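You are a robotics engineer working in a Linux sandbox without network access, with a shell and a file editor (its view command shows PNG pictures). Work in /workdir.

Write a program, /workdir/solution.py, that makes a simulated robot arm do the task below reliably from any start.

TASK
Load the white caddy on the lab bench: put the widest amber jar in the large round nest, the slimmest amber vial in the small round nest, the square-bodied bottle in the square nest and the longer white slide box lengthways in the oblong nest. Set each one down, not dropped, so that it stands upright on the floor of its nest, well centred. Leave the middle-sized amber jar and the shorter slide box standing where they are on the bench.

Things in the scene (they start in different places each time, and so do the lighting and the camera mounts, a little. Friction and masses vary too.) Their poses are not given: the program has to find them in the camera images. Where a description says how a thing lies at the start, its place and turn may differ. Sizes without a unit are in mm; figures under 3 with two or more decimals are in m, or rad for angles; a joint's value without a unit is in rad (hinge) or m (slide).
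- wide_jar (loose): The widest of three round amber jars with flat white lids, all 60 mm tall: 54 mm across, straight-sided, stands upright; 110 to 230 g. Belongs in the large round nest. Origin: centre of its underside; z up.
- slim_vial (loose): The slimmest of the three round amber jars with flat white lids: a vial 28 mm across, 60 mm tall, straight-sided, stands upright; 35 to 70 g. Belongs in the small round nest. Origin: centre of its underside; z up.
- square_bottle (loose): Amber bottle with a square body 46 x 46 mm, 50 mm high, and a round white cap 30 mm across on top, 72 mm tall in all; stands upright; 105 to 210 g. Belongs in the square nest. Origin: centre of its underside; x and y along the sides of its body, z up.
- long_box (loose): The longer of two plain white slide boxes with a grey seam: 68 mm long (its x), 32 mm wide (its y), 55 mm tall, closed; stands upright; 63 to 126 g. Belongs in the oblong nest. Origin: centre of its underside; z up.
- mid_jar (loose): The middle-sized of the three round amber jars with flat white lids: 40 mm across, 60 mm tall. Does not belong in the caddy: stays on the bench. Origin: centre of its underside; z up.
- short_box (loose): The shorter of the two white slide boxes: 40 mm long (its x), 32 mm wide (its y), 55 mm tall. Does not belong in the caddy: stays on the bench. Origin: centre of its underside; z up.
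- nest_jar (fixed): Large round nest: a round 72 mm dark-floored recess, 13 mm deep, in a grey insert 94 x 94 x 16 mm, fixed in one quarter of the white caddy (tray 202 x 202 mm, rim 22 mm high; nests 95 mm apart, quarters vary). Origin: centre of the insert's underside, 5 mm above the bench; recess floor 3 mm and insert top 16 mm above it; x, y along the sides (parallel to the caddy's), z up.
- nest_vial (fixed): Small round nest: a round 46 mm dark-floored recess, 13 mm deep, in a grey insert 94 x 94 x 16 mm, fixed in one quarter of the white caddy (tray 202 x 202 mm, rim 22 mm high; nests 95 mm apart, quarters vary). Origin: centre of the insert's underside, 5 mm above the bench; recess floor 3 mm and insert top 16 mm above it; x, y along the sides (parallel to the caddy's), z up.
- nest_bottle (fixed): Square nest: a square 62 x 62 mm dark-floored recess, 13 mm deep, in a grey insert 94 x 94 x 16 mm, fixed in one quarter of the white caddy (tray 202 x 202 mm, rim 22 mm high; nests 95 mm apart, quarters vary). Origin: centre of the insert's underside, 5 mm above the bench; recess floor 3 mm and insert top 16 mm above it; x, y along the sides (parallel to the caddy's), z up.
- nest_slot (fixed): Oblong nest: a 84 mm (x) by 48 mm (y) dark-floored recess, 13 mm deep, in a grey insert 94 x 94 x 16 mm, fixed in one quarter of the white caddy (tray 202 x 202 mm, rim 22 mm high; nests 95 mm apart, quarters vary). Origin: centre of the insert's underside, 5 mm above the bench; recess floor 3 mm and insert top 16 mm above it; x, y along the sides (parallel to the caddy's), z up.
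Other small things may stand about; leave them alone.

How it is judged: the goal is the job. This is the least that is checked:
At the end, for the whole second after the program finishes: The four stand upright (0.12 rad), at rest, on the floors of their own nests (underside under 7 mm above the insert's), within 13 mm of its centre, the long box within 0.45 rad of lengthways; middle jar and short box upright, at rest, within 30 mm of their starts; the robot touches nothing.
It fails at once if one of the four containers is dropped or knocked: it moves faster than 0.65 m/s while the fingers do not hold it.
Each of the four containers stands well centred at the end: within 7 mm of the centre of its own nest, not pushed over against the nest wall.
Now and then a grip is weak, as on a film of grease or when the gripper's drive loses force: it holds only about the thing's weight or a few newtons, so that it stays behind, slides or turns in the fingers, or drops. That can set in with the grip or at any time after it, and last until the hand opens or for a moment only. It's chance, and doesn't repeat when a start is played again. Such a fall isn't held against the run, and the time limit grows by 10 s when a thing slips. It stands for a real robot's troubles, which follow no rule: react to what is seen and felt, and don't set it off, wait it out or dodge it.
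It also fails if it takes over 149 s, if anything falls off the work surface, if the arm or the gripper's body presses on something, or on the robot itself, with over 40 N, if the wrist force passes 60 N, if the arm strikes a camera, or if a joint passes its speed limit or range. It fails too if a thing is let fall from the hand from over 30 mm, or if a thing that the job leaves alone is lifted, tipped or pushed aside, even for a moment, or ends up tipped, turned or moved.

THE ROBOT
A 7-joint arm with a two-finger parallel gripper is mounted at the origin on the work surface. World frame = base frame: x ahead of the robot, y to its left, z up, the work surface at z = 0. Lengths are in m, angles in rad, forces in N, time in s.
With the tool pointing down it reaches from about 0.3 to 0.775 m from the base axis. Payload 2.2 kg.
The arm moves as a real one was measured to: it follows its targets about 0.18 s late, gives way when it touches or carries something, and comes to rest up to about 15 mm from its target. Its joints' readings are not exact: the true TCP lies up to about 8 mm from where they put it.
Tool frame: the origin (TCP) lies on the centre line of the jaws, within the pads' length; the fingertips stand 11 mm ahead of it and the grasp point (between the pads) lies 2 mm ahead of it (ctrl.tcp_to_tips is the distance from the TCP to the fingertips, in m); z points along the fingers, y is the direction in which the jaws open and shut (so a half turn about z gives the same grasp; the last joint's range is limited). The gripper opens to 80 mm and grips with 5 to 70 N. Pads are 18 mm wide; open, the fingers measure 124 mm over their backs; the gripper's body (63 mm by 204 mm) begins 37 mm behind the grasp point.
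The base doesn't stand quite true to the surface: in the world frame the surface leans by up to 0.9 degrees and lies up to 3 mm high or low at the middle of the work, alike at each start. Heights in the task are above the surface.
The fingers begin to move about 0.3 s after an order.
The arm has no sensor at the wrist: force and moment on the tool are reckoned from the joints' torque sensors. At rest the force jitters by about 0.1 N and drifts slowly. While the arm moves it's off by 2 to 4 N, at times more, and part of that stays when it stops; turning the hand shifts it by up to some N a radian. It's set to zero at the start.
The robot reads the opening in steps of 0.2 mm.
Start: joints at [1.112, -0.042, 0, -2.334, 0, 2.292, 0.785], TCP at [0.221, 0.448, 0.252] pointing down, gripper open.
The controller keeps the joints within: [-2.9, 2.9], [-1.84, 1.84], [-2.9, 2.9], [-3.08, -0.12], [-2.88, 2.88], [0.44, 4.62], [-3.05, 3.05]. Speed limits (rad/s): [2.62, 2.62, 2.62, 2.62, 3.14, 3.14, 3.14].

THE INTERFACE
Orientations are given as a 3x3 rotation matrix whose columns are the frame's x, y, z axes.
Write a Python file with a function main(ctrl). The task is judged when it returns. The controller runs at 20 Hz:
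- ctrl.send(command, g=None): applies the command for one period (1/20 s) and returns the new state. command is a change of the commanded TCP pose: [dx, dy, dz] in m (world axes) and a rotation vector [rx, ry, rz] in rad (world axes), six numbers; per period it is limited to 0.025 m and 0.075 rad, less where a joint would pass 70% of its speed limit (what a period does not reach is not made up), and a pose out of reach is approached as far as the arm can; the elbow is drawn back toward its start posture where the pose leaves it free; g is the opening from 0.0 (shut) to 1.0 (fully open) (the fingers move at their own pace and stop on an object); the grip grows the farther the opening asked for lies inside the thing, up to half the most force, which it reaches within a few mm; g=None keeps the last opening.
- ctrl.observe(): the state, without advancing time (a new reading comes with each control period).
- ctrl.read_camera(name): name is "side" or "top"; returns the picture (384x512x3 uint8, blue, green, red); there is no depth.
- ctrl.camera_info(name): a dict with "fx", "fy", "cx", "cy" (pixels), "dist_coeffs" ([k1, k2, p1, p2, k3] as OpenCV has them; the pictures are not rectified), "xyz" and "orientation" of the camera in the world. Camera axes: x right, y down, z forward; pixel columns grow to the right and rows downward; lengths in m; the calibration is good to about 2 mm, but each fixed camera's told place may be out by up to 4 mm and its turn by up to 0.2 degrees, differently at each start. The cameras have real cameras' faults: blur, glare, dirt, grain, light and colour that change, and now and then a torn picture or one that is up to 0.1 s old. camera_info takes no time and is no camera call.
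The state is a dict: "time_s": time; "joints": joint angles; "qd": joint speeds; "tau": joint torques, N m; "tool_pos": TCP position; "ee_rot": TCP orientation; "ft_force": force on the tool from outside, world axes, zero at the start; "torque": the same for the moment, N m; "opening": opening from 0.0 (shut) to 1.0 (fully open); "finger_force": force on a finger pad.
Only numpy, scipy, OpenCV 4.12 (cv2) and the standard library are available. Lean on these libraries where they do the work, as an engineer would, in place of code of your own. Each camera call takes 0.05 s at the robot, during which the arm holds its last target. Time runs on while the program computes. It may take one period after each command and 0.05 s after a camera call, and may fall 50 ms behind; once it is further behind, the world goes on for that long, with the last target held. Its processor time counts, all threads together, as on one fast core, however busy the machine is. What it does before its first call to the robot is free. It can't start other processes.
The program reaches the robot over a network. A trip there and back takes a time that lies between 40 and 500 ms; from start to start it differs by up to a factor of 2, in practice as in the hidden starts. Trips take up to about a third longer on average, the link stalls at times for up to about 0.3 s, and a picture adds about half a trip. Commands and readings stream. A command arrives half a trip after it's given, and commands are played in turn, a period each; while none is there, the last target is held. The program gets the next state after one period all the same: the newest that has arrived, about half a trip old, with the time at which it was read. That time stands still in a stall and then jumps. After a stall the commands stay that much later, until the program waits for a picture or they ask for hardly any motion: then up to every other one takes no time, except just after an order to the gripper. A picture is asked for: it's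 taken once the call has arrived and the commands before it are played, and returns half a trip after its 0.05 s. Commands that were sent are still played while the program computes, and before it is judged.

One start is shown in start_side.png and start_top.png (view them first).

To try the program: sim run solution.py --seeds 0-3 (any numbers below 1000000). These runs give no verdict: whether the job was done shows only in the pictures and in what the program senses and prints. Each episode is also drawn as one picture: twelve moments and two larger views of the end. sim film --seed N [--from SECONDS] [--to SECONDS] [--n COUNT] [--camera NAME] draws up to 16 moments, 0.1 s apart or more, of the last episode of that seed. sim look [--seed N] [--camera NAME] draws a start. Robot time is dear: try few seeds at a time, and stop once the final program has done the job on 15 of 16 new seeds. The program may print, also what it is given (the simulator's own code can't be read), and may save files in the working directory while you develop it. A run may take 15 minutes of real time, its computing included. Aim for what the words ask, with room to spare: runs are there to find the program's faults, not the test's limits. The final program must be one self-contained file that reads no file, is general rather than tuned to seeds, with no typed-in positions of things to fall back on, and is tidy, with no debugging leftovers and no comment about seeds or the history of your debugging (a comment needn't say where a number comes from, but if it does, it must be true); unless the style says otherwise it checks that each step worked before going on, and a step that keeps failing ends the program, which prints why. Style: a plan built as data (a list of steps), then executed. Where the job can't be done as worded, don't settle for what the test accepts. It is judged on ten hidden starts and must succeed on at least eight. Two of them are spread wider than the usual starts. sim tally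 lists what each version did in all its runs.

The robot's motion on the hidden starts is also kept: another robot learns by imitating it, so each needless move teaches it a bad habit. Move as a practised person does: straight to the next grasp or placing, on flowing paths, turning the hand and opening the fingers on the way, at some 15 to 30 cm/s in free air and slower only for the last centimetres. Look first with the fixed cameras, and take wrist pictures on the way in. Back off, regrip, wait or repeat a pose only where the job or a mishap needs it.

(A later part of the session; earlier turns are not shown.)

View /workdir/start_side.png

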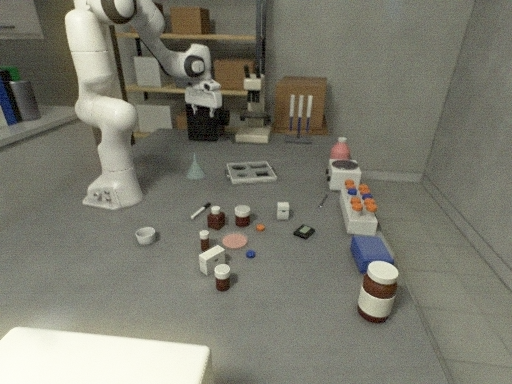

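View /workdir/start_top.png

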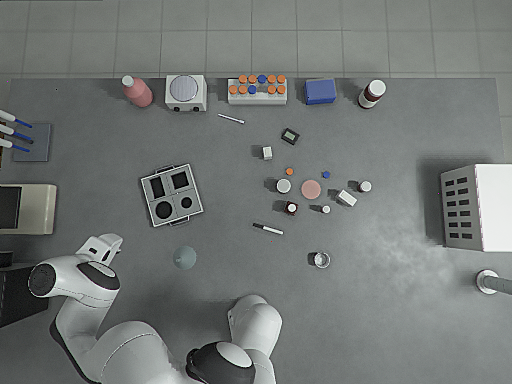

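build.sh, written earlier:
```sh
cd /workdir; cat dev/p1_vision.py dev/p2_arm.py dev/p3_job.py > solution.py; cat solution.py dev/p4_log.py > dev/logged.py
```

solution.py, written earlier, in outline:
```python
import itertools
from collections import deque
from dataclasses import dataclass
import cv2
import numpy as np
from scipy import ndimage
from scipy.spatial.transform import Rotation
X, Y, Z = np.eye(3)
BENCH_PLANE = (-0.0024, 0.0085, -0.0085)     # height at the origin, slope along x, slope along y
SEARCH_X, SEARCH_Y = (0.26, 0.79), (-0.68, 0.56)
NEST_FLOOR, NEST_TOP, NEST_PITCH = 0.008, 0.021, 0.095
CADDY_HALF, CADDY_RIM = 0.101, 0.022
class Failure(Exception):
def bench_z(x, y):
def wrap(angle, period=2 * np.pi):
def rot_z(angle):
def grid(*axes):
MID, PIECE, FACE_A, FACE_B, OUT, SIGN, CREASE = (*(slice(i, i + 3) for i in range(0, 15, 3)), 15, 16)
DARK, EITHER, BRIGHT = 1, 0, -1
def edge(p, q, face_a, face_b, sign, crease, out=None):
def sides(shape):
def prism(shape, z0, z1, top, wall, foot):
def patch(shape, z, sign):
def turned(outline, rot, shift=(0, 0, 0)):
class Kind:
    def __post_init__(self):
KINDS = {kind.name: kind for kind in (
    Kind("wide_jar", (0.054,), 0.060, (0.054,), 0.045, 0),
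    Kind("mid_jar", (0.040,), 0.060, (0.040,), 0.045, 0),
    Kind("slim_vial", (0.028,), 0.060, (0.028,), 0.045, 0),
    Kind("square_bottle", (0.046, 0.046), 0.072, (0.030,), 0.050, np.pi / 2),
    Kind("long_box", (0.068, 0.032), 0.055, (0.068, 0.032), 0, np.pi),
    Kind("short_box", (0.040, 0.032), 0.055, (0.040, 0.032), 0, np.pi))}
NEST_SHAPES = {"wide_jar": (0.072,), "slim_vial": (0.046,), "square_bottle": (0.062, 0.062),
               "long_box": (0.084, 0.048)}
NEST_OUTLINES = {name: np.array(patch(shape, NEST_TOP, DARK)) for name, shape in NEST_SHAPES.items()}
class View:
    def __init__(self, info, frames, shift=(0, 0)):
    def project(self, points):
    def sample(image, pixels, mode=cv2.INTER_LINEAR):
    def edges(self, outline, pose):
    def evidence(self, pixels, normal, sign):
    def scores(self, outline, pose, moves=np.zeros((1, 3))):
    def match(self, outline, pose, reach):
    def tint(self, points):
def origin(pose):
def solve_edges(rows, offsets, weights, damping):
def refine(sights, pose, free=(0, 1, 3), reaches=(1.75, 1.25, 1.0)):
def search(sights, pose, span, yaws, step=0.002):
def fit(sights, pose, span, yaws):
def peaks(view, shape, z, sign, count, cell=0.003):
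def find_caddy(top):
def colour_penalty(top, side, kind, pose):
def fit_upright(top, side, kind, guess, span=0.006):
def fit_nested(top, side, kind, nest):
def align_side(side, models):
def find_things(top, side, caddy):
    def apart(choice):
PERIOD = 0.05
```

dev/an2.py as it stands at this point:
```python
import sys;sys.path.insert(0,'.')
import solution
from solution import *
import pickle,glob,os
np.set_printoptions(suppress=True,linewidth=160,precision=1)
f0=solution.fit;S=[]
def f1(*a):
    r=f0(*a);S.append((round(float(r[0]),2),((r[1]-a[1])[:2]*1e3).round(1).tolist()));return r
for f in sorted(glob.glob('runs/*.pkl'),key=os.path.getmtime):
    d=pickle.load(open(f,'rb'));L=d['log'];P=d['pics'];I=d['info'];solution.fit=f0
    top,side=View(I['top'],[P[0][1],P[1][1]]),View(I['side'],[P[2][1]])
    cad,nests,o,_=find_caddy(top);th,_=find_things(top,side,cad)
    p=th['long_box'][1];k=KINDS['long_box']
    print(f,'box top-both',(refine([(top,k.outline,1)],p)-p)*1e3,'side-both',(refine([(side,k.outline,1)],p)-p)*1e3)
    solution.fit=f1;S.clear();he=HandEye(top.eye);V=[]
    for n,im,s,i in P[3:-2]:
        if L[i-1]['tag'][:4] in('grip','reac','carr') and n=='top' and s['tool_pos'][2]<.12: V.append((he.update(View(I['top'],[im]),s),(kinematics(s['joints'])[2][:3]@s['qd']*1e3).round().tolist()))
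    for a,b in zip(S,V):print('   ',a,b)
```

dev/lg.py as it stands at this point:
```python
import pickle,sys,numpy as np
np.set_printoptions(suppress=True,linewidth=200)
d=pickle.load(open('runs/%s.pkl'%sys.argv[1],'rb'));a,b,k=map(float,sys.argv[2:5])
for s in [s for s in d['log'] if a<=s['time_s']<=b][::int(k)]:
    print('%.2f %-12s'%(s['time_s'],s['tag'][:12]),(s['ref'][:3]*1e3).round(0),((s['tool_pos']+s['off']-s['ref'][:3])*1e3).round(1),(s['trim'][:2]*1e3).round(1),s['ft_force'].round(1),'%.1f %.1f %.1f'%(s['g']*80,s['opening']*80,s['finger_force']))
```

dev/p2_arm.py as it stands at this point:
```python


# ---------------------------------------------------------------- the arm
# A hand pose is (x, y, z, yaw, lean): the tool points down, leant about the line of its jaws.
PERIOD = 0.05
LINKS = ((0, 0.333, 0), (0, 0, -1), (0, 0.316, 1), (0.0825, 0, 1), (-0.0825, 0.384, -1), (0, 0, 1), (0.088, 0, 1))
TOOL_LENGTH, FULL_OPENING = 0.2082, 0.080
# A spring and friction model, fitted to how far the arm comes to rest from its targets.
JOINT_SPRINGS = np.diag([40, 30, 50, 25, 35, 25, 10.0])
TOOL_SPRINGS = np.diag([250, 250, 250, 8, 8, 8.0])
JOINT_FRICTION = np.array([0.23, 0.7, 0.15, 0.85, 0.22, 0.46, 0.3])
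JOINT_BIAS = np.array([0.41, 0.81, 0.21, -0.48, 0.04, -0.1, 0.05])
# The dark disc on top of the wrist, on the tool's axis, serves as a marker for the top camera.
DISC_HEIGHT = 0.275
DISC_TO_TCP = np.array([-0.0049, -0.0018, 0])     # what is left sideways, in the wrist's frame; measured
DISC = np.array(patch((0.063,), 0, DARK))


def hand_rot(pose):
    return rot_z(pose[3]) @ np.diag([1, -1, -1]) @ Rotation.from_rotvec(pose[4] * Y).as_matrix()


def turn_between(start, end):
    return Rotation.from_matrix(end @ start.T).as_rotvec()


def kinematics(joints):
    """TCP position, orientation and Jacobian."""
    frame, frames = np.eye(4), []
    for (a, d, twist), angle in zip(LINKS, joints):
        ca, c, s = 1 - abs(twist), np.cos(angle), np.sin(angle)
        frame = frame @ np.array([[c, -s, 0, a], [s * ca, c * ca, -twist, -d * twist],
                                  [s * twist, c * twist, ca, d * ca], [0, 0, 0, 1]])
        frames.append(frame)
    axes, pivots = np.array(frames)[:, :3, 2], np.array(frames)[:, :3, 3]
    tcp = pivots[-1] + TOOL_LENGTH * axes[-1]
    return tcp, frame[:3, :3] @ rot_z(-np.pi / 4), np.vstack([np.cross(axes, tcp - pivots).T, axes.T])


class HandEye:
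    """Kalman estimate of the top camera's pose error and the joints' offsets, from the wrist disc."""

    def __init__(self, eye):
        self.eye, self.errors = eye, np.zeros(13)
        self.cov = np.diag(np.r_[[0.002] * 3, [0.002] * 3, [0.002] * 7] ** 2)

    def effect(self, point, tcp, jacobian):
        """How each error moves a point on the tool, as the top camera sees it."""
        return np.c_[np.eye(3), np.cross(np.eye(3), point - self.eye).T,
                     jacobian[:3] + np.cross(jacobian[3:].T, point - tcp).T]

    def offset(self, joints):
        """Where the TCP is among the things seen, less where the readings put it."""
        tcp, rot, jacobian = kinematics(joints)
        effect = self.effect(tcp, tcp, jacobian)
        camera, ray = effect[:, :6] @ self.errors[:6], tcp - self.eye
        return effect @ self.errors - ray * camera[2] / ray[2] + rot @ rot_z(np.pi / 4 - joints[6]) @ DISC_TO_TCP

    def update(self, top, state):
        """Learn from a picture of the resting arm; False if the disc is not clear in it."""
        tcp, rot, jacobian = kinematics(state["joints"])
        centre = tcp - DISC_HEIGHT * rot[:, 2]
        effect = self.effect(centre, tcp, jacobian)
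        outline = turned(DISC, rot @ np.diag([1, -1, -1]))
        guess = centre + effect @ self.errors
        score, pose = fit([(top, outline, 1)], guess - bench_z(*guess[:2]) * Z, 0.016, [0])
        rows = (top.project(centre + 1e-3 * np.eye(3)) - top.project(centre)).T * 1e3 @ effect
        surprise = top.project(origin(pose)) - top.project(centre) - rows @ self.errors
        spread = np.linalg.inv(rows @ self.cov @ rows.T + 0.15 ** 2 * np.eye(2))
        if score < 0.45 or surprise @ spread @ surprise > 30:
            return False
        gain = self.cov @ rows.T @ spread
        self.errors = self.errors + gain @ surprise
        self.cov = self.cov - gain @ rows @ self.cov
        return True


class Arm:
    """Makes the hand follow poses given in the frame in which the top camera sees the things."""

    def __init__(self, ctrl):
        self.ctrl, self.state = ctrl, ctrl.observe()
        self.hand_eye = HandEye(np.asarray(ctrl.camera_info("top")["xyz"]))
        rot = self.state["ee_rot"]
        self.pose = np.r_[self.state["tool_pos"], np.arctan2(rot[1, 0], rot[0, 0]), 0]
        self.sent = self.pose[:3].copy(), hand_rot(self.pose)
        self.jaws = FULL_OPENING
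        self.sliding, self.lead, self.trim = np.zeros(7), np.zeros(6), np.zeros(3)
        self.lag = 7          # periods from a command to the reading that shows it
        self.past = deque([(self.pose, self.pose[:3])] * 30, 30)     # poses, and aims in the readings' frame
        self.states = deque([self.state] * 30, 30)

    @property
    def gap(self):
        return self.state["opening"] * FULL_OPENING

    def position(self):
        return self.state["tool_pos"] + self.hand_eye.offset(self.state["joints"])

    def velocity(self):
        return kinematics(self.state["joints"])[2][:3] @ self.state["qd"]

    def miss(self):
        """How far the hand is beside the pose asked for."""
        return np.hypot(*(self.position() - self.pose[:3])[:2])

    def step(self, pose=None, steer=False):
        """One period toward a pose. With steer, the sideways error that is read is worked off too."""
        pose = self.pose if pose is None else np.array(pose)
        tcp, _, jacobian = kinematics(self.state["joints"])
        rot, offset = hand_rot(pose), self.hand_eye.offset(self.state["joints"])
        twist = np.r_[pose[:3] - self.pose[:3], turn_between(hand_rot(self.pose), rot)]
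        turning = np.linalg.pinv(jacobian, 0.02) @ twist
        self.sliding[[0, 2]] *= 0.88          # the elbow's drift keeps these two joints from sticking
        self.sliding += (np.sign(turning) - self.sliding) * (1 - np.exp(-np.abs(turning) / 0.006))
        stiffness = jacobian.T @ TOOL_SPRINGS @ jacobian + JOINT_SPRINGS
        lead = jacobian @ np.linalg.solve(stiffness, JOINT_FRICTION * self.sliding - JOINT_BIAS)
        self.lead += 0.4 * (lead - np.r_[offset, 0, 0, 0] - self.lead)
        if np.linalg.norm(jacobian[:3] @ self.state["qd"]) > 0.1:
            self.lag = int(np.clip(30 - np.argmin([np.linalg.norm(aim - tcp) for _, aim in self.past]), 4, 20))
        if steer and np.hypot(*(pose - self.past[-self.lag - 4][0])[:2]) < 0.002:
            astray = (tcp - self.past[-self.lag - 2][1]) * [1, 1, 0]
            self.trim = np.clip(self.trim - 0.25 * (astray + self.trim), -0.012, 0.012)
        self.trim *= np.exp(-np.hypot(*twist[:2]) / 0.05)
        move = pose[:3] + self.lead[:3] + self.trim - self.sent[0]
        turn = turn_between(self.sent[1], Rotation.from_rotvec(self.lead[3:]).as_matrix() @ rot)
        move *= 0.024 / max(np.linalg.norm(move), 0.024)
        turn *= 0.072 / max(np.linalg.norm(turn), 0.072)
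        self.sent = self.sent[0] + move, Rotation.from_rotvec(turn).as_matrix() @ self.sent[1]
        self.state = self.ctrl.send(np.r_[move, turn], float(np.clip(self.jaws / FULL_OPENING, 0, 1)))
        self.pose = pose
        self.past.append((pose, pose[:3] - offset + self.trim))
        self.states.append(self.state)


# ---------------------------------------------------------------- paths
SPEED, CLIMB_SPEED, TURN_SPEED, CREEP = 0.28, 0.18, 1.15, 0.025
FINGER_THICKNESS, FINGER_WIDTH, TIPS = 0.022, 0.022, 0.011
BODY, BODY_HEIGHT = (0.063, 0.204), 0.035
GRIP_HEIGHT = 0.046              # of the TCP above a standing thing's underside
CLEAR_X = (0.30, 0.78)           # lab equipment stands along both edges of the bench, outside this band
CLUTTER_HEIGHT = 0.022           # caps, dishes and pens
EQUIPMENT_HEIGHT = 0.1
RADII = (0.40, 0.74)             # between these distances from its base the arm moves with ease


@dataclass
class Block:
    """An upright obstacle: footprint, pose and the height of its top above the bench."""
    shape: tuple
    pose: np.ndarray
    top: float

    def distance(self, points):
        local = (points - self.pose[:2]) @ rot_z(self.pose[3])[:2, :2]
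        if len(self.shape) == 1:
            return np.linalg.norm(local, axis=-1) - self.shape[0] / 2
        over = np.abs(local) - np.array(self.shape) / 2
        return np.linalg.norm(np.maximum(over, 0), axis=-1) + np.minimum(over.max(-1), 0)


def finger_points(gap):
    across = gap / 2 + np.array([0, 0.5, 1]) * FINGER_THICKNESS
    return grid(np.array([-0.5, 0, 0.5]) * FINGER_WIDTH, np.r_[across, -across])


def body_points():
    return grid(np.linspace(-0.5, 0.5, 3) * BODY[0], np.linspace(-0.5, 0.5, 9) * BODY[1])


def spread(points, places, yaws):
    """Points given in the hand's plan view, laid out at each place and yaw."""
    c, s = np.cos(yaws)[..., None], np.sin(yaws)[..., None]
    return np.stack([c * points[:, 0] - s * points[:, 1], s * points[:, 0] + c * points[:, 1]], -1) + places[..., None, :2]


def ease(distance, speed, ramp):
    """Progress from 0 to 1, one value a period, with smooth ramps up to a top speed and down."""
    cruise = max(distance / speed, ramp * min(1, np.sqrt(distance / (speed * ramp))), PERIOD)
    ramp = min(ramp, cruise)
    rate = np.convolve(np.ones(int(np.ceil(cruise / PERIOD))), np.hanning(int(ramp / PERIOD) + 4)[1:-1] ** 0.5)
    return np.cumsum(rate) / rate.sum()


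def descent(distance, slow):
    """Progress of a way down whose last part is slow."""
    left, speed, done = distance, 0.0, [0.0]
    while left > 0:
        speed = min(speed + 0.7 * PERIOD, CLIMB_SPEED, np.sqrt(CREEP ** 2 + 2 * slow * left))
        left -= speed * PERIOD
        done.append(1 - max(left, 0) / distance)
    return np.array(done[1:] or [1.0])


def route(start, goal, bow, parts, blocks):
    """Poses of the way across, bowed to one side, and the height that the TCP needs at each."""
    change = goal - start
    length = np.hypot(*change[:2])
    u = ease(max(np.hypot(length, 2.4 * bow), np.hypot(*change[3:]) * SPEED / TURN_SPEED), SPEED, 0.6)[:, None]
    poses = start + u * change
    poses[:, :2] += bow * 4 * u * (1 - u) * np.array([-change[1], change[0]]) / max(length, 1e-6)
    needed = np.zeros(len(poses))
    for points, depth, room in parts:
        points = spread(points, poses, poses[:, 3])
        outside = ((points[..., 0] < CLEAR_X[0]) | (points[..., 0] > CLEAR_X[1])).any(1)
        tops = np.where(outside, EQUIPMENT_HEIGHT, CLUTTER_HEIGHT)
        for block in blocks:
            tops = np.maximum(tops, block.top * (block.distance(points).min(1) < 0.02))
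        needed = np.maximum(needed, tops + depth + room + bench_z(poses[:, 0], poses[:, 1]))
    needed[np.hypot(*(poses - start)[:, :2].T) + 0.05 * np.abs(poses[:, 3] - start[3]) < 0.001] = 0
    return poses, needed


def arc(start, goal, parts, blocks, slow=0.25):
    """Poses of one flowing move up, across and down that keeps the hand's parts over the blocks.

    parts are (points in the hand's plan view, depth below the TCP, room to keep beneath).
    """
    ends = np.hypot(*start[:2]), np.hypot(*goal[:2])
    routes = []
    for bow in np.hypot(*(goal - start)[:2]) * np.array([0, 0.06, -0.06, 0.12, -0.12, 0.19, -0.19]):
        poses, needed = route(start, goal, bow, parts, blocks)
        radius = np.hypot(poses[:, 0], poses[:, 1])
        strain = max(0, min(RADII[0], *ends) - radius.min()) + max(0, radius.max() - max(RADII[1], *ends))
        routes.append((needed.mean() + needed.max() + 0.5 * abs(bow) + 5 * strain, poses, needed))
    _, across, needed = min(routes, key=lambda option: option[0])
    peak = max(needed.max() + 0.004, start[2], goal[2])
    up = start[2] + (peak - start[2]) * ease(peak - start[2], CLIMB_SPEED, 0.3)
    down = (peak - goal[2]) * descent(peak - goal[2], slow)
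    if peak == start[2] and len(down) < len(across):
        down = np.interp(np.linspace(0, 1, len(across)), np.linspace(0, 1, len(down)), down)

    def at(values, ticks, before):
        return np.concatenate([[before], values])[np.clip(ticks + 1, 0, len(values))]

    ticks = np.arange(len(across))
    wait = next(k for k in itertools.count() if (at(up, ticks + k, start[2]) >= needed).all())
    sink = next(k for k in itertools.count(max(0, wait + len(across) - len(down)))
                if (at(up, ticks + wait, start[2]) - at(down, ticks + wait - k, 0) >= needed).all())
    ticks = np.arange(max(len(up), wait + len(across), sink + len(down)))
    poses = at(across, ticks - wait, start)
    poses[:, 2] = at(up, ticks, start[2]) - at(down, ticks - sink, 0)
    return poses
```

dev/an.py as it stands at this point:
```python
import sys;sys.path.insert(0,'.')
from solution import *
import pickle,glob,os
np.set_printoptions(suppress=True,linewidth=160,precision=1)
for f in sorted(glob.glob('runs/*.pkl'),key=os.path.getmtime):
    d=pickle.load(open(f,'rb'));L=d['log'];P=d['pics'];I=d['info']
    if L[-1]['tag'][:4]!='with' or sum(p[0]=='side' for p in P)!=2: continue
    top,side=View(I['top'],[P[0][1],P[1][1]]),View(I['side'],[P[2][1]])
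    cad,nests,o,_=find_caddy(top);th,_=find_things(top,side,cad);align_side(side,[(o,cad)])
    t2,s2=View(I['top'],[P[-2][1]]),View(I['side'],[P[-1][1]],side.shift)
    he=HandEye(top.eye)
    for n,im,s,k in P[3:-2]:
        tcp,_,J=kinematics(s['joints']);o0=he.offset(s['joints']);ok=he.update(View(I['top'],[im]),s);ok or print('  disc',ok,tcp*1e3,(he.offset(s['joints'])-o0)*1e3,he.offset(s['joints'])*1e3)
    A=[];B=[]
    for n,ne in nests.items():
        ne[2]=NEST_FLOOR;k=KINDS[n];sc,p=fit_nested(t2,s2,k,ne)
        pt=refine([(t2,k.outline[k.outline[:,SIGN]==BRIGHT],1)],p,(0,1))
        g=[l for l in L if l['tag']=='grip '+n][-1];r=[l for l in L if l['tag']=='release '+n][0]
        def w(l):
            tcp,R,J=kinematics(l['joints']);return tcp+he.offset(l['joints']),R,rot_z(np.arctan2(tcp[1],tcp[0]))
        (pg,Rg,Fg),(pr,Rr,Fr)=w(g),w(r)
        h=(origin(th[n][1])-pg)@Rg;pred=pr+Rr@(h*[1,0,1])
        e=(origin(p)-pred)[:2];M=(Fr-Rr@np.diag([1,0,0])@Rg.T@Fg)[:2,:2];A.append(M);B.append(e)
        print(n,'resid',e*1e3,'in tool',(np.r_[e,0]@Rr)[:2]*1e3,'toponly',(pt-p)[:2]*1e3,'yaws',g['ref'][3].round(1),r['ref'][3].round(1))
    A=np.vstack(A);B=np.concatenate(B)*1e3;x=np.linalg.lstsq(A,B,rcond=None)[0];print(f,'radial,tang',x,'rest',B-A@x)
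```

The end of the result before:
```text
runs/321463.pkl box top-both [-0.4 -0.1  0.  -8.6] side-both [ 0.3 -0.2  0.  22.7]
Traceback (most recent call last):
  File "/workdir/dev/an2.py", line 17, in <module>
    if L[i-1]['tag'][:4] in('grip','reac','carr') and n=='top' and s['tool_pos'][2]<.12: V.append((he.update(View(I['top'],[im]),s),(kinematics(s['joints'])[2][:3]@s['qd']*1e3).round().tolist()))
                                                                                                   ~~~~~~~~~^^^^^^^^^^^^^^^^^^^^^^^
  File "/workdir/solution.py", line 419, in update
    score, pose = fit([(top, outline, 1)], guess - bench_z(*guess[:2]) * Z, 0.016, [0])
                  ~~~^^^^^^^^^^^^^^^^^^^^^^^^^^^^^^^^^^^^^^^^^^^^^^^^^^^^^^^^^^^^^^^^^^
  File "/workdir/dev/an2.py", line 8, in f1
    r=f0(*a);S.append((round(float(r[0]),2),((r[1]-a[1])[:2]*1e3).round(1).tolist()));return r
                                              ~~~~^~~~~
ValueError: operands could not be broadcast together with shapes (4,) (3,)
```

```bash
cd /workdir; sed -i 's/(r\[1\]-a\[1\])\[:2\]/(r[1][:2]-a[1][:2])/' dev/an2.py; python3 dev/an2.py
```

```text
runs/321463.pkl box top-both [-0.4 -0.1  0.  -8.6] side-both [ 0.3 -0.2  0.  22.7]
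    (0.85, [-3.8, -0.2]) (True, [-2.0, -1.0, -5.0])
    (0.85, [0.1, 0.2]) (True, [-1.0, -5.0, -0.0])
    (0.83, [-0.3, -1.8]) (True, [12.0, -7.0, 8.0])
    (0.84, [-0.2, -0.6]) (True, [1.0, 2.0, 0.0])
    (0.8, [-0.3, -1.5]) (True, [2.0, -0.0, 1.0])
    (0.85, [-0.1, 0.1]) (True, [3.0, 1.0, 1.0])
runs/329818.pkl box top-both [-0.3  0.1  0.   6.9] side-both [   0.4   -5.3    0.  -113.1]
    (0.81, [-1.7, 2.0]) (True, [-2.0, -9.0, 0.0])
    (0.79, [-1.7, -0.9]) (True, [1.0, -2.0, 0.0])
    (0.83, [2.5, -2.2]) (True, [10.0, 3.0, 7.0])
    (0.86, [0.6, 0.6]) (True, [1.0, 1.0, 1.0])
    (0.85, [0.2, 0.6]) (True, [2.0, -1.0, 2.0])
    (0.86, [-0.0, -0.5]) (True, [2.0, -1.0, 2.0])
runs/318254.pkl box top-both [-0.1  0.1  0.  -1. ] side-both [ 0.3 -2.3  0.   6.4]
    (0.75, [-1.0, -0.4]) (True, [2.0, 3.0, -3.0])
    (0.78, [-0.3, 0.2]) (True, [2.0, -1.0, -0.0])
    (0.81, [-0.3, -0.2]) (True, [1.0, -0.0, 0.0])
    (0.62, [-2.1, -0.7]) (True, [10.0, -4.0, 6.0])
    (0.82, [-0.9, -1.4]) (True, [4.0, 0.0, 3.0])
    (0.85, [-0.4, -0.4]) (True, [3.0, -0.0, 1.0])
    (0.74, [-0.2, -0.9]) (True, [2.0, 3.0, 1.0])
runs/357861.pkl box top-both [ 0.   0.   0.  14.5] side-both [ 0.7 -9.3  0.  -7.2]
    (0.8, [-1.5, -1.5]) (True, [-1.0, -3.0, -4.0])
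    (0.81, [-0.3, -0.2]) (True, [2.0, -1.0, 0.0])
    (0.81, [-0.1, -0.0]) (True, [4.0, 0.0, 2.0])
    (0.8, [-1.2, 0.0]) (True, [1.0, 4.0, 1.0])
    (0.75, [-0.4, -1.4]) (True, [2.0, -1.0, 1.0])
    (0.8, [0.4, -0.5]) (True, [2.0, 1.0, 1.0])
    (0.79, [0.1, 0.9]) (True, [2.0, -0.0, 1.0])
    (0.77, [0.3, 0.5]) (True, [2.0, 0.0, 0.0])
runs/328882.pkl box top-both [ 0.4 -0.1  0.   5.9] side-both [ -0.5   0.6   0.  -43. ]
    (0.58, [6.2, 2.5]) (True, [0.0, -1.0, -3.0])
    (0.75, [-0.8, -0.1]) (True, [2.0, -0.0, -0.0])
    (0.77, [0.7, -3.4]) (True, [11.0, 1.0, 7.0])
    (0.65, [-3.1, -1.6]) (False, [1.0, 1.0, -1.0])
    (0.81, [-0.6, -0.9]) (True, [1.0, -1.0, 1.0])
    (0.78, [-0.9, -1.3]) (True, [2.0, 0.0, 1.0])
runs/351843.pkl box top-both [-0.7  0.3  0.  14. ] side-both [  0.9  -1.8   0.  -18.2]
    (0.81, [-0.7, -2.6]) (True, [1.0, -0.0, -1.0])
    (0.82, [-1.1, -0.2]) (True, [0.0, 0.0, -2.0])
    (0.79, [2.7, -0.2]) (True, [3.0, -1.0, 2.0])
    (0.83, [0.1, 1.2]) (True, [2.0, -1.0, 1.0])
    (0.8, [-0.6, -0.4]) (True, [1.0, -1.0, 1.0])
    (0.82, [1.1, 0.9]) (True, [3.0, -0.0, 3.0])
runs/356395.pkl box top-both [  0.2  -0.1   0.  -23.4] side-both [ 0.2  0.1  0.  40.3]
    (0.74, [-0.4, -1.0]) (True, [0.0, 4.0, -3.0])
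    (0.85, [0.1, -1.5]) (True, [3.0, -2.0, 0.0])
    (0.85, [1.2, -1.1]) (True, [7.0, 4.0, 6.0])
    (0.87, [0.7, -0.1]) (True, [1.0, 0.0, 1.0])
    (0.83, [-0.1, 0.1]) (True, [1.0, 1.0, 0.0])
    (0.8, [0.3, 0.4]) (True, [1.0, 1.0, 1.0])
runs/327794.pkl box top-both [-0.7  1.2  0.  -0.9] side-both [-0.  -2.6  0.  -0.4]
    (0.78, [-3.6, -1.9]) (True, [-3.0, -2.0, -6.0])
    (0.83, [-0.6, 1.1]) (True, [-1.0, -3.0, -0.0])
    (0.82, [-1.0, -1.0]) (True, [5.0, 3.0, 2.0])
    (0.84, [-0.6, 1.1]) (True, [2.0, 1.0, 0.0])
    (0.75, [-0.3, -0.8]) (True, [1.0, 2.0, 1.0])
    (0.83, [0.5, 0.6]) (True, [2.0, -1.0, 1.0])
```

```bash
cd /workdir; python3 dev/lg.py 328882 15.2 17 1; python3 - <<'E'
import pickle,cv2,numpy as np
P=pickle.load(open('runs/328882.pkl','rb'))['pics']
print([(p[0],p[2]['time_s']) for p in P])
cv2.imwrite('dev/z.png',np.hstack([cv2.resize(P[i][1][170:260,250:350],None,fx=6,fy=6,interpolation=cv2.INTER_CUBIC) for i in (0,3,6)]))
E
```

View /workdir/dev/z.png

```text
15.20 reach long_b [ 410. -151.   76.] [ 3.1  5.4 24.3] [0. 0.] [-3.5 -2.7  0.7] 62.0 62.1 0.0
15.24 reach long_b [ 410. -151.   72.] [ 1.6  2.4 27.8] [0. 0.] [-3.3 -2.8 -1.2] 62.0 62.1 0.0
15.30 reach long_b [ 410. -151.   69.] [-0.2 -0.3 30.5] [0. 0.] [-3.4 -2.  -1.5] 62.0 62.1 0.0
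15.34 reach long_b [ 410. -151.   65.] [-1.  -1.2 32.5] [0. 0.] [-3.1 -2.5 -0.8] 62.0 62.1 0.0
15.40 reach long_b [ 410. -151.   62.] [-1.5 -1.4 32.6] [0. 0.] [-3.1 -2.4 -0.1] 62.0 62.1 0.0
15.45 reach long_b [ 410. -151.   59.] [-1.6 -1.  31.9] [0. 0.] [-2.8 -2.  -0.2] 62.0 62.1 0.0
15.50 reach long_b [ 410. -151.   57.] [-1.8 -0.2 30.1] [0. 0.] [-2.7 -3.  -0.1] 62.0 62.1 0.0
15.54 reach long_b [ 410. -151.   54.] [-2.1  0.6 28.6] [0.6 0.2] [-2.1 -2.4 -0.9] 62.0 62.1 0.0
15.60 reach long_b [ 410. -151.   52.] [-2.8  1.5 25.1] [1.  0.1] [-2.6 -1.5 -1.3] 62.0 62.1 0.0
15.65 reach long_b [ 410. -151.   50.] [-3.5  2.1 22.3] [ 1.6 -0.2] [-1.6 -1.7 -0.5] 62.0 62.1 0.0
15.69 reach long_b [ 410. -151.   49.] [-4.   2.3 20.3] [ 2.1 -0.6] [-2.7 -2.  -0.7] 62.0 62.1 0.0
15.75 grip long_bo [ 410. -151.   48.] [-4.5  2.4 16.2] [ 2.6 -0.9] [-2.9 -1.5 -0.2] 62.0 62.1 0.0
15.80 grip long_bo [ 410. -151.   48.] [-4.5  2.3 13. ] [ 3.1 -1.3] [-2.2 -1.6 -1.1] 62.0 62.1 0.0
15.84 grip long_bo [ 410. -151.   48.] [-4.4  2.1 10.7] [ 3.1 -1.3] [-2.2 -1.8 -0.6] 20.0 62.1 0.0
15.90 grip long_bo [ 410. -151.   48.] [-3.9  1.7  8. ] [ 3.1 -1.3] [-2.  -2.6 -1.5] 20.0 62.1 0.0
15.95 grip long_bo [ 410. -151.   48.] [-3.3  1.4  6.1] [ 3.1 -1.3] [-3.  -1.8 -1. ] 20.0 62.1 0.0
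16.00 grip long_bo [ 410. -151.   48.] [-2.5  1.1  4.5] [ 3.1 -1.3] [-3.  -2.2 -0. ] 20.0 62.1 0.0
16.05 grip long_bo [ 410. -151.   48.] [-1.7  0.8  3.4] [ 3.1 -1.3] [-3.8 -2.9 -0.7] 20.0 62.1 0.0
16.10 grip long_bo [ 410. -151.   48.] [-0.9  0.4  2.7] [ 3.1 -1.3] [-3.2 -2.1 -1.1] 20.0 62.1 0.0
16.44 grip long_bo [ 410. -151.   48.] [ 1.4 -0.3  2.2] [ 3.1 -1.3] [-3.7 -2.  -0.6] 20.0 52.1 0.0
16.49 grip long_bo [ 410. -151.   48.] [ 1.4 -0.3  2.1] [ 3.1 -1.3] [-3.8 -2.1 -0.7] 20.0 47.2 0.0
16.55 grip long_bo [ 410. -151.   48.] [ 1.4 -0.3  2.1] [ 3.1 -1.3] [-3.8 -2.3 -0.7] 20.0 41.4 0.0
16.59 grip long_bo [ 410. -151.   48.] [ 1.4 -0.3  2.1] [ 3.1 -1.3] [-3.7 -2.  -0.8] 20.0 37.3 0.3
16.65 grip long_bo [ 410. -151.   48.] [ 1.5 -0.1  2.1] [ 3.1 -1.3] [-4.  -2.2  1. ] 20.0 31.9 33.3
16.70 grip long_bo [ 410. -151.   48.] [ 1.6 -0.1  2.1] [ 3.1 -1.3] [-4.1 -2.3  0. ] 20.0 31.7 34.6
16.75 carry long_b [ 410. -151.   48.] [ 1.6 -0.1  2.1] [ 2.7 -1.2] [-4.5 -2.   1.1] 20.0 31.7 34.6
16.79 carry long_b [ 410. -151.   49.] [ 1.6 -0.1  1.6] [ 2.4 -1.2] [-4.6 -2.3  1.5] 20.0 31.7 34.6
16.84 carry long_b [ 410. -151.   51.] [ 1.7 -0.2 -0.1] [ 2.2 -1.2] [-4.6 -2.2  1.7] 20.0 31.7 34.6
16.90 carry long_b [ 410. -151.   54.] [ 1.8 -0.2 -3.2] [ 2.  -1.2] [-4.2 -2.2  1.7] 20.0 31.7 34.6
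16.94 carry long_b [ 410. -151.   58.] [ 1.8 -0.2 -7.8] [ 1.9 -1.1] [-4.  -2.1  2.3] 20.0 31.7 34.6
17.00 carry long_b [ 410. -151.   64.] [  1.8  -0.3 -13.9] [ 1.7 -1.1] [-4.2 -2.2  1.7] 20.0 31.7 34.6
[('top', 0.1667), ('top', 0.3667), ('side', 0.6167), ('top', 5.575), ('top', 7.0), ('top', 10.6), ('top', 16.4), ('top', 26.0083), ('top', 35.7083), ('top', 44.4833), ('side', 44.725)]
```

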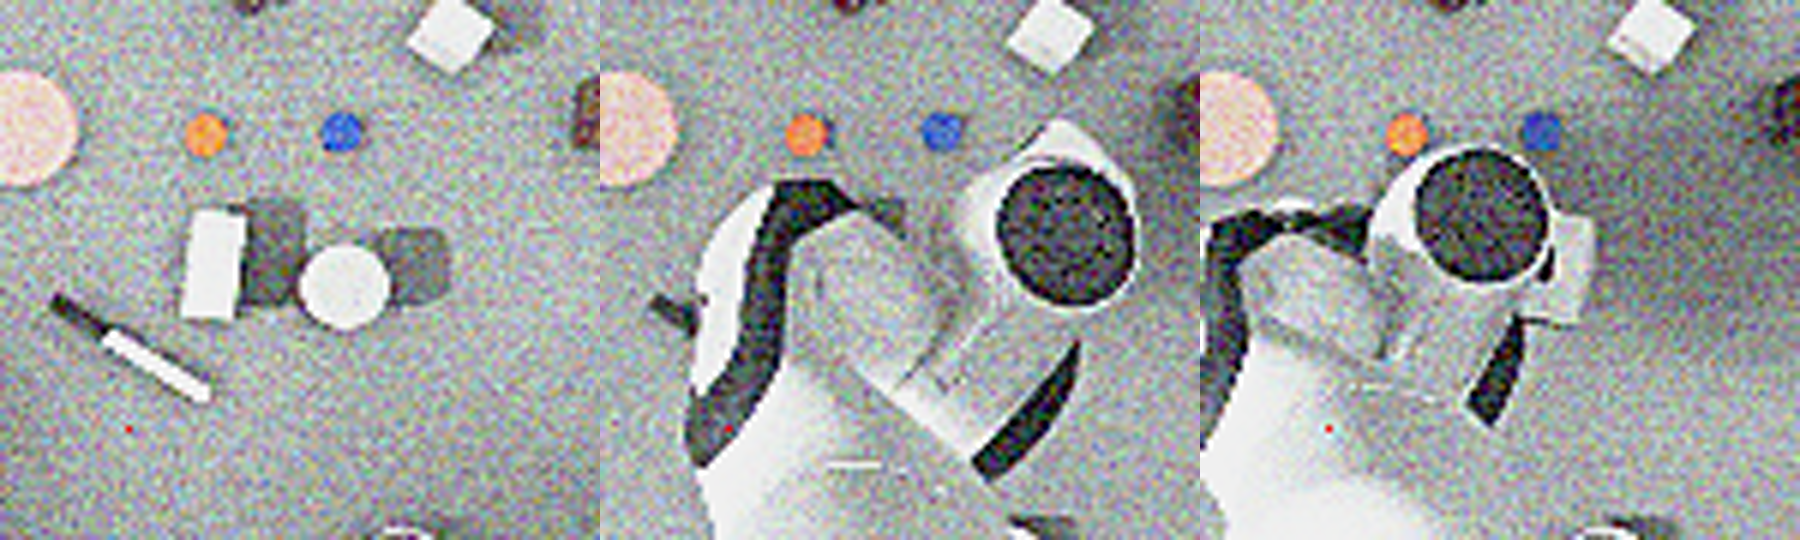

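```bash
cd /workdir; cat > dev/an3.py <<'E'
import sys;sys.path.insert(0,'.')
from solution import *
import pickle
T=[]
for k,i in(('328882',3),('328882',6),('328882',7),('318254',8)):
    d=pickle.load(open('runs/%s.pkl'%k,'rb'));n,im,s,_=d['pics'][i];v=View(d['info']['top'],[im])
    tcp,rot,J=kinematics(s['joints']);c=tcp-DISC_HEIGHT*rot[:,2];o=turned(DISC,rot@np.diag([1,-1,-1]))
    g=c-bench_z(*c[:2])*Z;a=search([(v,o,1)],g,.016,[0]);b=fit([(v,o,1)],g,.016,[0]);e=search([(v,o,1)],b[1],.004,[0],.0005)
    print(a,b,e,v.floor,v.match(o,b[1],1.75)[2].round(1))
    q=np.round(v.project(c));t=cv2.resize(cv2.getRectSubPix(im,(41,41),tuple(q)),None,fx=10,fy=10,interpolation=cv2.INTER_CUBIC)
    for p in (v.project(v.edges(o,b[1])[0])-q+20.5)*10:cv2.circle(t,tuple(p.astype(int)),2,(0,0,255),-1)
    T.append(t)
cv2.imwrite('dev/z.png',np.hstack(T))
E
python3 dev/an3.py
```

View /workdir/dev/z.png

```text
(np.float64(0.8066738504983477), array([ 0.39827513, -0.23433626,  0.37195144,  0.        ])) (np.float64(0.5826966081855044), array([ 0.40046249, -0.23384292,  0.37195144,  0.        ])) (np.float64(0.8046086315838089), array([ 0.39796249, -0.23484292,  0.37195144,  0.        ])) 8.20302438735962 [ 0.1  0.1  0.3  0.1  0.   0.3  0.6  0.8  1.3  1.6  1.8  1.8  1.5  1.2
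  0.4  0.2  0.3  0.4  0.3  0.2  0.2 -0.4 -0.1  0.2]
(np.float64(0.7612759430111564), array([ 0.41387785, -0.15423161,  0.32433422,  0.        ])) (np.float64(0.6906965282892845), array([ 0.41501637, -0.15382057,  0.32433422,  0.        ])) (np.float64(0.7720140153228194), array([ 0.41401637, -0.15532057,  0.32433422,  0.        ])) 7.9856462478637695 [ 0.4  0.   0.2  0.5  0.4  0.5  0.2  0.3 -0.1  0.1  0.5  0.7  0.9  1.
  1.3  1.4  1.1  1.3  1.1  0.3  0.3  0.4  0.3  0.4]
(np.float64(0.811083785767359), array([ 0.60367661, -0.18588622,  0.32262262,  0.        ])) (np.float64(0.8098954895638222), array([ 0.60382356, -0.18716669,  0.32262262,  0.        ])) (np.float64(0.8129873353947822), array([ 0.60382356, -0.18666669,  0.32262262,  0.        ])) 7.887728333473206 [ 0.3  0.4  0.6  0.8  1.   0.6  0.2 -0.3 -0.3 -0.2 -0.   0.   0.3  0.5
  0.6  0.7  0.5  0.1 -0.1 -0.  -0.1 -0.4 -0.1  0.1]
(np.float64(0.842215128896519), array([ 0.46446822, -0.1459132 ,  0.32268925,  0.        ])) (np.float64(0.7948864963547172), array([ 0.46520772, -0.14428908,  0.32268925,  0.        ])) (np.float64(0.8607179958776779), array([ 0.46370772, -0.14528908,  0.32268925,  0.        ])) 3.948419213294983 [ 0.3  0.1  0.1  0.1  0.3  0.3  0.5  0.7  0.8  1.1  1.3  1.3  1.3  0.8
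  0.2  0.4  0.6  0.3  0.2  0.3 -0.   0.1  0.1  0.2]
```

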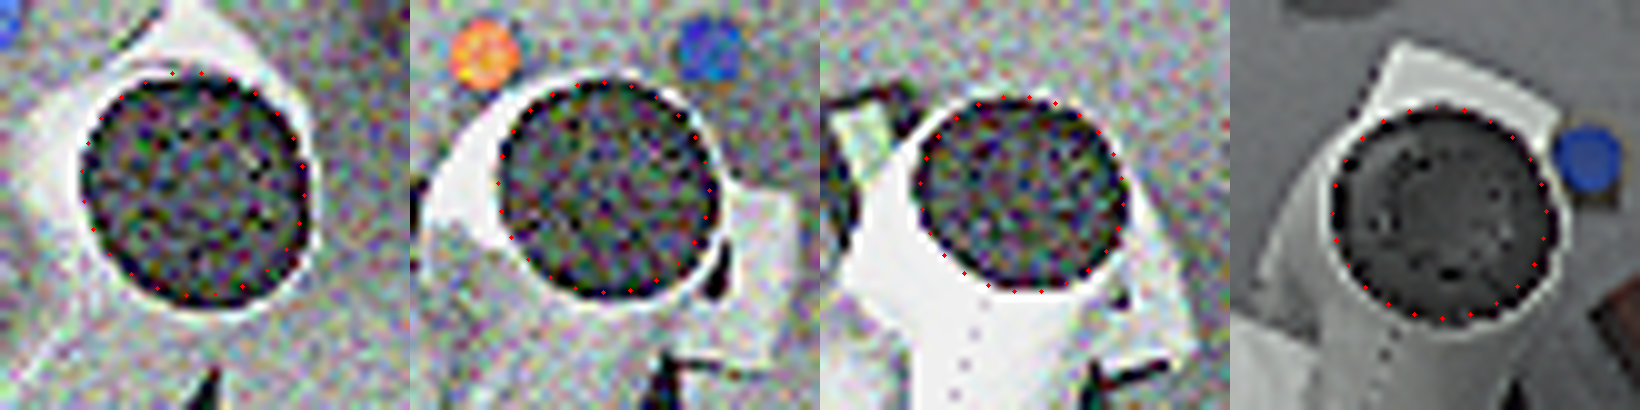

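```bash
cd /workdir; cat > dev/disc3.py <<'E'
import sys;sys.path.insert(0,'.')
from solution import *
import pickle,glob
from scipy.optimize import least_squares
np.set_printoptions(suppress=True,linewidth=160,precision=2)
S=[]
for f in glob.glob('runs/*.pkl')+glob.glob('old/*.pkl'):
    d=pickle.load(open(f,'rb'));S+=[(f,d['info']['top'],im,s) for n,im,s,_ in d['pics'][3:] if n=='top']
for f in glob.glob('mv/*.pkl'):
    info,log,shots=pickle.load(open(f,'rb'));S+=[(f,info['top'],im['top'],s) for s,im in shots[1:]]
D=[]
for f,I,im,s in S:
    v=View(I,[im]);tcp,rot,J=kinematics(s['joints']);c=tcp-.275*rot[:,2];W=rot@rot_z(np.pi/4-s['joints'][6])@np.diag([1,-1,-1])
    o=turned(np.array(patch((.064,),0,DARK)),W);sc,p=search([(v,o,1)],c-bench_z(*c[:2])*Z,.016,[0])
    if sc<.65 or tcp[2]>.175: continue
    pts,n,off,w=v.match(o,p,2.0)
    if len(pts)==24: D.append((f,v,c,W,v.project(pts)+n*off[:,None],n,w/w.mean(),J,tcp))
print(len(D));L=np.array(patch((2,),0,DARK))[:,:3]
def res(x,full=False):
    R=[];SH=[]
    for f,v,c,W,e,n,w,*_ in D:
        P=L*[x[0],x[1],0];P[:,2]=x[2]*P[:,0]+x[3]*P[:,1]+x[4]*(L[:,0]**2-.5)*.01
        r=((e-v.project(c+P@W.T))*n).sum(1);sh=np.linalg.lstsq(n*w[:,None]**.5,r*w**.5,rcond=None)[0];R.append((r-n@sh)*w**.5);SH.append(sh)
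    return (np.array(R),SH) if full else np.concatenate(R)
for m in([1,1,1,1,1],[1,1,1,0,0]):
  m=np.array(m);r=least_squares(lambda x:res(x*m),[.032,.032,0,0,0],loss='soft_l1',f_scale=.2,x_scale=[.01,.01,1,1,1]);x=r.x*m;R,SH=res(x,True);print(x*1e3,R.std(),R.mean(0))
for h in(-.006,-.003,0,.003,.006,.009):
 for ro in (0,):
  tot=0;rs=[]
  for f in set(d[0] for d in D):
    H=[];r=[]
    for (g,v,c,W,e,n,w,J,tcp),sh in zip(D,SH):
        if g!=f: continue
        c2=c+W@[ro,0,h];G=(v.project(c+1e-3*np.eye(3))-v.project(c)).T*1e3;H.append(G@HandEye(v.eye).effect(c2,tcp,J));r.append(v.project(c)+sh-v.project(c2))
    H=np.vstack(H);r=np.concatenate(r);C=H@H.T*.002**2+np.eye(len(r))*.12**2;a=np.linalg.solve(C,r);tot+=r@a;rs+=list(a*.12**2)
  print(h,ro,round(tot),np.std(rs))
E
python3 dev/disc3.py
```

```text
117
Traceback (most recent call last):
  File "/workdir/dev/disc3.py", line 26, in <module>
    m=np.array(m);r=least_squares(lambda x:res(x*m),[.032,.032,0,0,0],loss='soft_l1',f_scale=.2,x_scale=[.01,.01,1,1,1]);x=r.x*m;R,SH=res(x,True);print(x*1e3,R.std(),R.mean(0))
                    ~~~~~~~~~~~~~^^^^^^^^^^^^^^^^^^^^^^^^^^^^^^^^^^^^^^^^^^^^^^^^^^^^^^^^^^^^^^^^^^^^^^^^^^^^^^^^^^^^^^^
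  File "/workdir/dev/disc3.py", line 26, in <lambda>
    m=np.array(m);r=least_squares(lambda x:res(x*m),[.032,.032,0,0,0],loss='soft_l1',f_scale=.2,x_scale=[.01,.01,1,1,1]);x=r.x*m;R,SH=res(x,True);print(x*1e3,R.std(),R.mean(0))
                                           ~~~^^^^^
  File "/workdir/dev/disc3.py", line 23, in res
    r=((e-v.project(c+P@W.T))*n).sum(1);sh=np.linalg.lstsq(n*w[:,None]**.5,r*w**.5,rcond=None)[0];R.append((r-n@sh)*w**.5);SH.append(sh)
        ~^~~~~~~~~~~~~~~~~~~
ValueError: operands could not be broadcast together with shapes (24,2) (912,2)
```

```bash
cd /workdir; sed -i 's/L=np.array(patch((2,),0,DARK))\[:,:3\]/L=np.array(patch((.064,),0,DARK))[:,:3]\/.032/' dev/disc3.py; python3 dev/disc3.py
```

```text
117
[  34.02   33.47 -258.28   11.5   152.4 ] 0.1560390939553394 [-0.01  0.16 -0.08 -0.11  0.01  0.07  0.06  0.   -0.03 -0.08 -0.02  0.02  0.03  0.    0.    0.02 -0.    0.04  0.02 -0.03 -0.09 -0.05  0.1  -0.04]
[  34.06   33.45 -260.47    0.      0.  ] 0.16144448849034782 [ 0.04  0.19 -0.07 -0.13 -0.02  0.06  0.07  0.02 -0.02 -0.08 -0.05 -0.02 -0.    0.    0.04  0.08  0.05  0.06 -0.01 -0.09 -0.16 -0.08  0.11  0.  ]
-0.006 0 199 0.06424867833529008
-0.003 0 135 0.06026074145996399
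0 0 115 0.058254761654803665
0.003 0 142 0.058474865481427656
0.006 0 215 0.06093755883113139
0.009 0 337 0.06543024370226738
```

```bash
cd /workdir; python3 - <<'E'
p='dev/p2_arm.py';s=open(p).read()
s=s.replace("DISC = np.array(patch((0.063,), 0, DARK))","DISC = turned(np.array(patch((0.0685,), 0, DARK)), Rotation.from_rotvec(0.255 * Y).as_matrix())")
s=s.replace("turned(DISC, rot @ np.diag([1, -1, -1]))",'turned(DISC, wrist_rot(rot, state["joints"]))')
s=s.replace("rot @ rot_z(np.pi / 4 - joints[6]) @ DISC_TO_TCP","wrist_rot(rot, joints) @ DISC_TO_TCP").replace("[-0.0049, -0.0018, 0]","[-0.0049, 0.0018, 0]")
s=s.replace('''class HandEye:''','''def wrist_rot(rot, joints):
    """Frame of the wrist before its last joint: x away from the forearm, z against the tool."""
    return rot @ rot_z(np.pi / 4 - joints[6]) @ np.diag([1, -1, -1])


class HandEye:''')
open(p,'w').write(s)
p='dev/an.py';s=open(p).read()
s=s.replace("ok or print(","(not ok or s['tool_pos'][1]>.06) and print(").replace("glob.glob('runs/*.pkl')","glob.glob('runs/*.pkl')+glob.glob('old/*.pkl')")
s=s.replace("    A=np.vstack(A)","    AA+=A;BB+=B;A=np.vstack(A)").replace("for f in sorted","AA=[];BB=[]\nfor f in sorted")+"\nA=np.vstack(AA);B=np.concatenate(BB)*1e3;x=np.linalg.lstsq(A,B,rcond=None)[0];print('ALL',x,(B-A@x).std(),np.abs(B-A@x).max())\n"
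open(p,'w').write(s)
E
sh dev/build.sh; python3 dev/an.py | grep -E "runs|old|disc|ALL"; python3 dev/an2.py | grep -v box | awk '{print $1,$2,$3,$4}' | tr '\n' ' '
```

```text
  disc True [455.5 273.8  80.6] [0.8 0.3 0.2] [-3.5 -3.5  0.5]
old/343754.pkl radial,tang [-1.5  0.2] rest [ 1.3  0.  -0.6  0.8  0.6  0.  -1.5 -0.5]
  disc True [491.1 159.2  77.6] [ 1.7 -0.6 -0.5] [-1.5 -0.  -0.3]
old/336028.pkl radial,tang [0.8 0. ] rest [ 0.7 -0.1  1.  -1.9  0.1  0.9  0.2  0.4]
  disc True [535.4 201.   75.5] [ 1.4 -0.1 -0.1] [-0.3 -0.1  0.3]
old/330502.pkl radial,tang [0.3 0.7] rest [ 0.6 -0.7 -0.7 -0.3  1.4  0.7 -0.4 -0.8]
  disc True [601.6 255.   79.8] [ 0.3 -0.4 -0.3] [-9.1  5.  -0.7]
old/320846.pkl radial,tang [1.1 0.2] rest [-0.2  1.3  0.4 -0.1  1.2  1.4 -2.1 -1.9]
runs/321463.pkl radial,tang [ 0.2 -0.1] rest [ 0.6  0.4 -0.  -0.5  0.6  0.6 -1.6 -1.2]
  disc True [546.2 315.6  77.2] [ 3.  -1.9 -0.8] [-5.1 -2.7 -1.2]
runs/329818.pkl radial,tang [0.1 0.8] rest [ 0.3 -1.2  0.4  0.  -0.2 -0.4 -1.7  0.3]
  disc True [545.1 195.   79.9] [ 1.8 -1.8 -0.8] [ 0.3  0.2 -0.7]
runs/328882.pkl radial,tang [2.2 0.6] rest [ 0.6  1.  -0.8  1.1 -1.2 -1.4  3.7  0.9]
  disc True [514.9 270.2  82. ] [ 1.7 -0.1  0.1] [-3.6 -3.7  0.3]
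runs/351843.pkl radial,tang [-0.  0.] rest [ 0.2 -1.3  0.9  0.6 -0.1  0.6 -1.3  0.5]
  disc True [519.8 224.   82.4] [ 0.6 -0.2 -0.4] [-4.2 -3.  -0.4]
runs/356395.pkl radial,tang [0.8 0.6] rest [ 1.  -0.7  0.9  0.6  0.4  1.  -1.2 -0.4]
  disc True [474.1 261.   78.4] [-1.8 -0.2 -0.1] [-9.4 -3.  -0.2]
runs/327794.pkl radial,tang [-0.6  1.8] rest [ 0.1  0.8  0.9  0.6 -0.3 -2.   0.2 -0.3]
ALL [0.1 0.4] 1.1182822443306304 3.4078236354263116
(0.86, [-3.9, -0.4]) (True, (0.87, [-0.5, 0.1]) (True, (0.85, [0.2, -1.2]) (True, (0.86, [-0.1, -0.4]) (True, (0.87, [0.3, -0.2]) (True, (0.86, [-0.1, 0.1]) (True, (0.84, [-2.5, 1.8]) (True, (0.81, [-0.8, -0.7]) (True, (0.87, [2.9, -2.3]) (True, (0.88, [0.7, 0.2]) (True, (0.88, [0.2, 0.5]) (True, (0.86, [0.1, -0.2]) (True, (0.87, [-2.0, -1.6]) (True, (0.86, [-0.0, 0.1]) (True, (0.87, [0.1, -0.1]) (True, (0.75, [-1.8, 0.5]) (True, (0.83, [-0.4, -0.1]) (True, (0.84, [-0.2, -0.0]) (True, (0.78, [-0.0, -0.4]) (True, (0.82, [-1.5, -1.4]) (True, (0.85, [-0.1, -0.2]) (True, (0.84, [0.3, 0.1]) (True, (0.79, [-1.2, -0.1]) (True, (0.82, [-0.1, 0.2]) (True, (0.84, [0.1, 0.1]) (True, (0.81, [-0.1, 0.5]) (True, (0.81, [-0.1, 0.3]) (True, (0.82, [4.3, 1.5]) (True, (0.83, [-0.4, 0.1]) (True, (0.77, [1.9, -2.2]) (True, (0.81, [-0.0, 0.1]) (True, (0.82, [0.5, 0.2]) (True, (0.79, [-0.1, 0.0]) (True, (0.84, [-0.9, -2.8]) (True, (0.85, [0.2, 0.3]) (True, (0.85, [1.6, -0.1]) (True, (0.86, [-0.1, 0.8]) (True, (0.84, [0.0, 0.1]) (True, (0.87, [0.4, 0.9]) (True, (0.85, [0.2, -2.3]) (True, (0.86, [-0.1, -0.1]) (True, (0.87, [0.9, -0.5]) (True, (0.87, [0.0, -0.0]) (True, (0.84, [-0.5, 0.3]) (True, (0.85, [-0.4, 0.2]) (True, (0.86, [-3.4, -1.3]) (True, (0.86, [-0.6, 0.3]) (True, (0.87, [-1.7, -0.1]) (True, (0.87, [-0.2, 0.5]) (True, (0.86, [0.1, 0.1]) (True, (0.87, [0.1, -0.0]) (True,
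```

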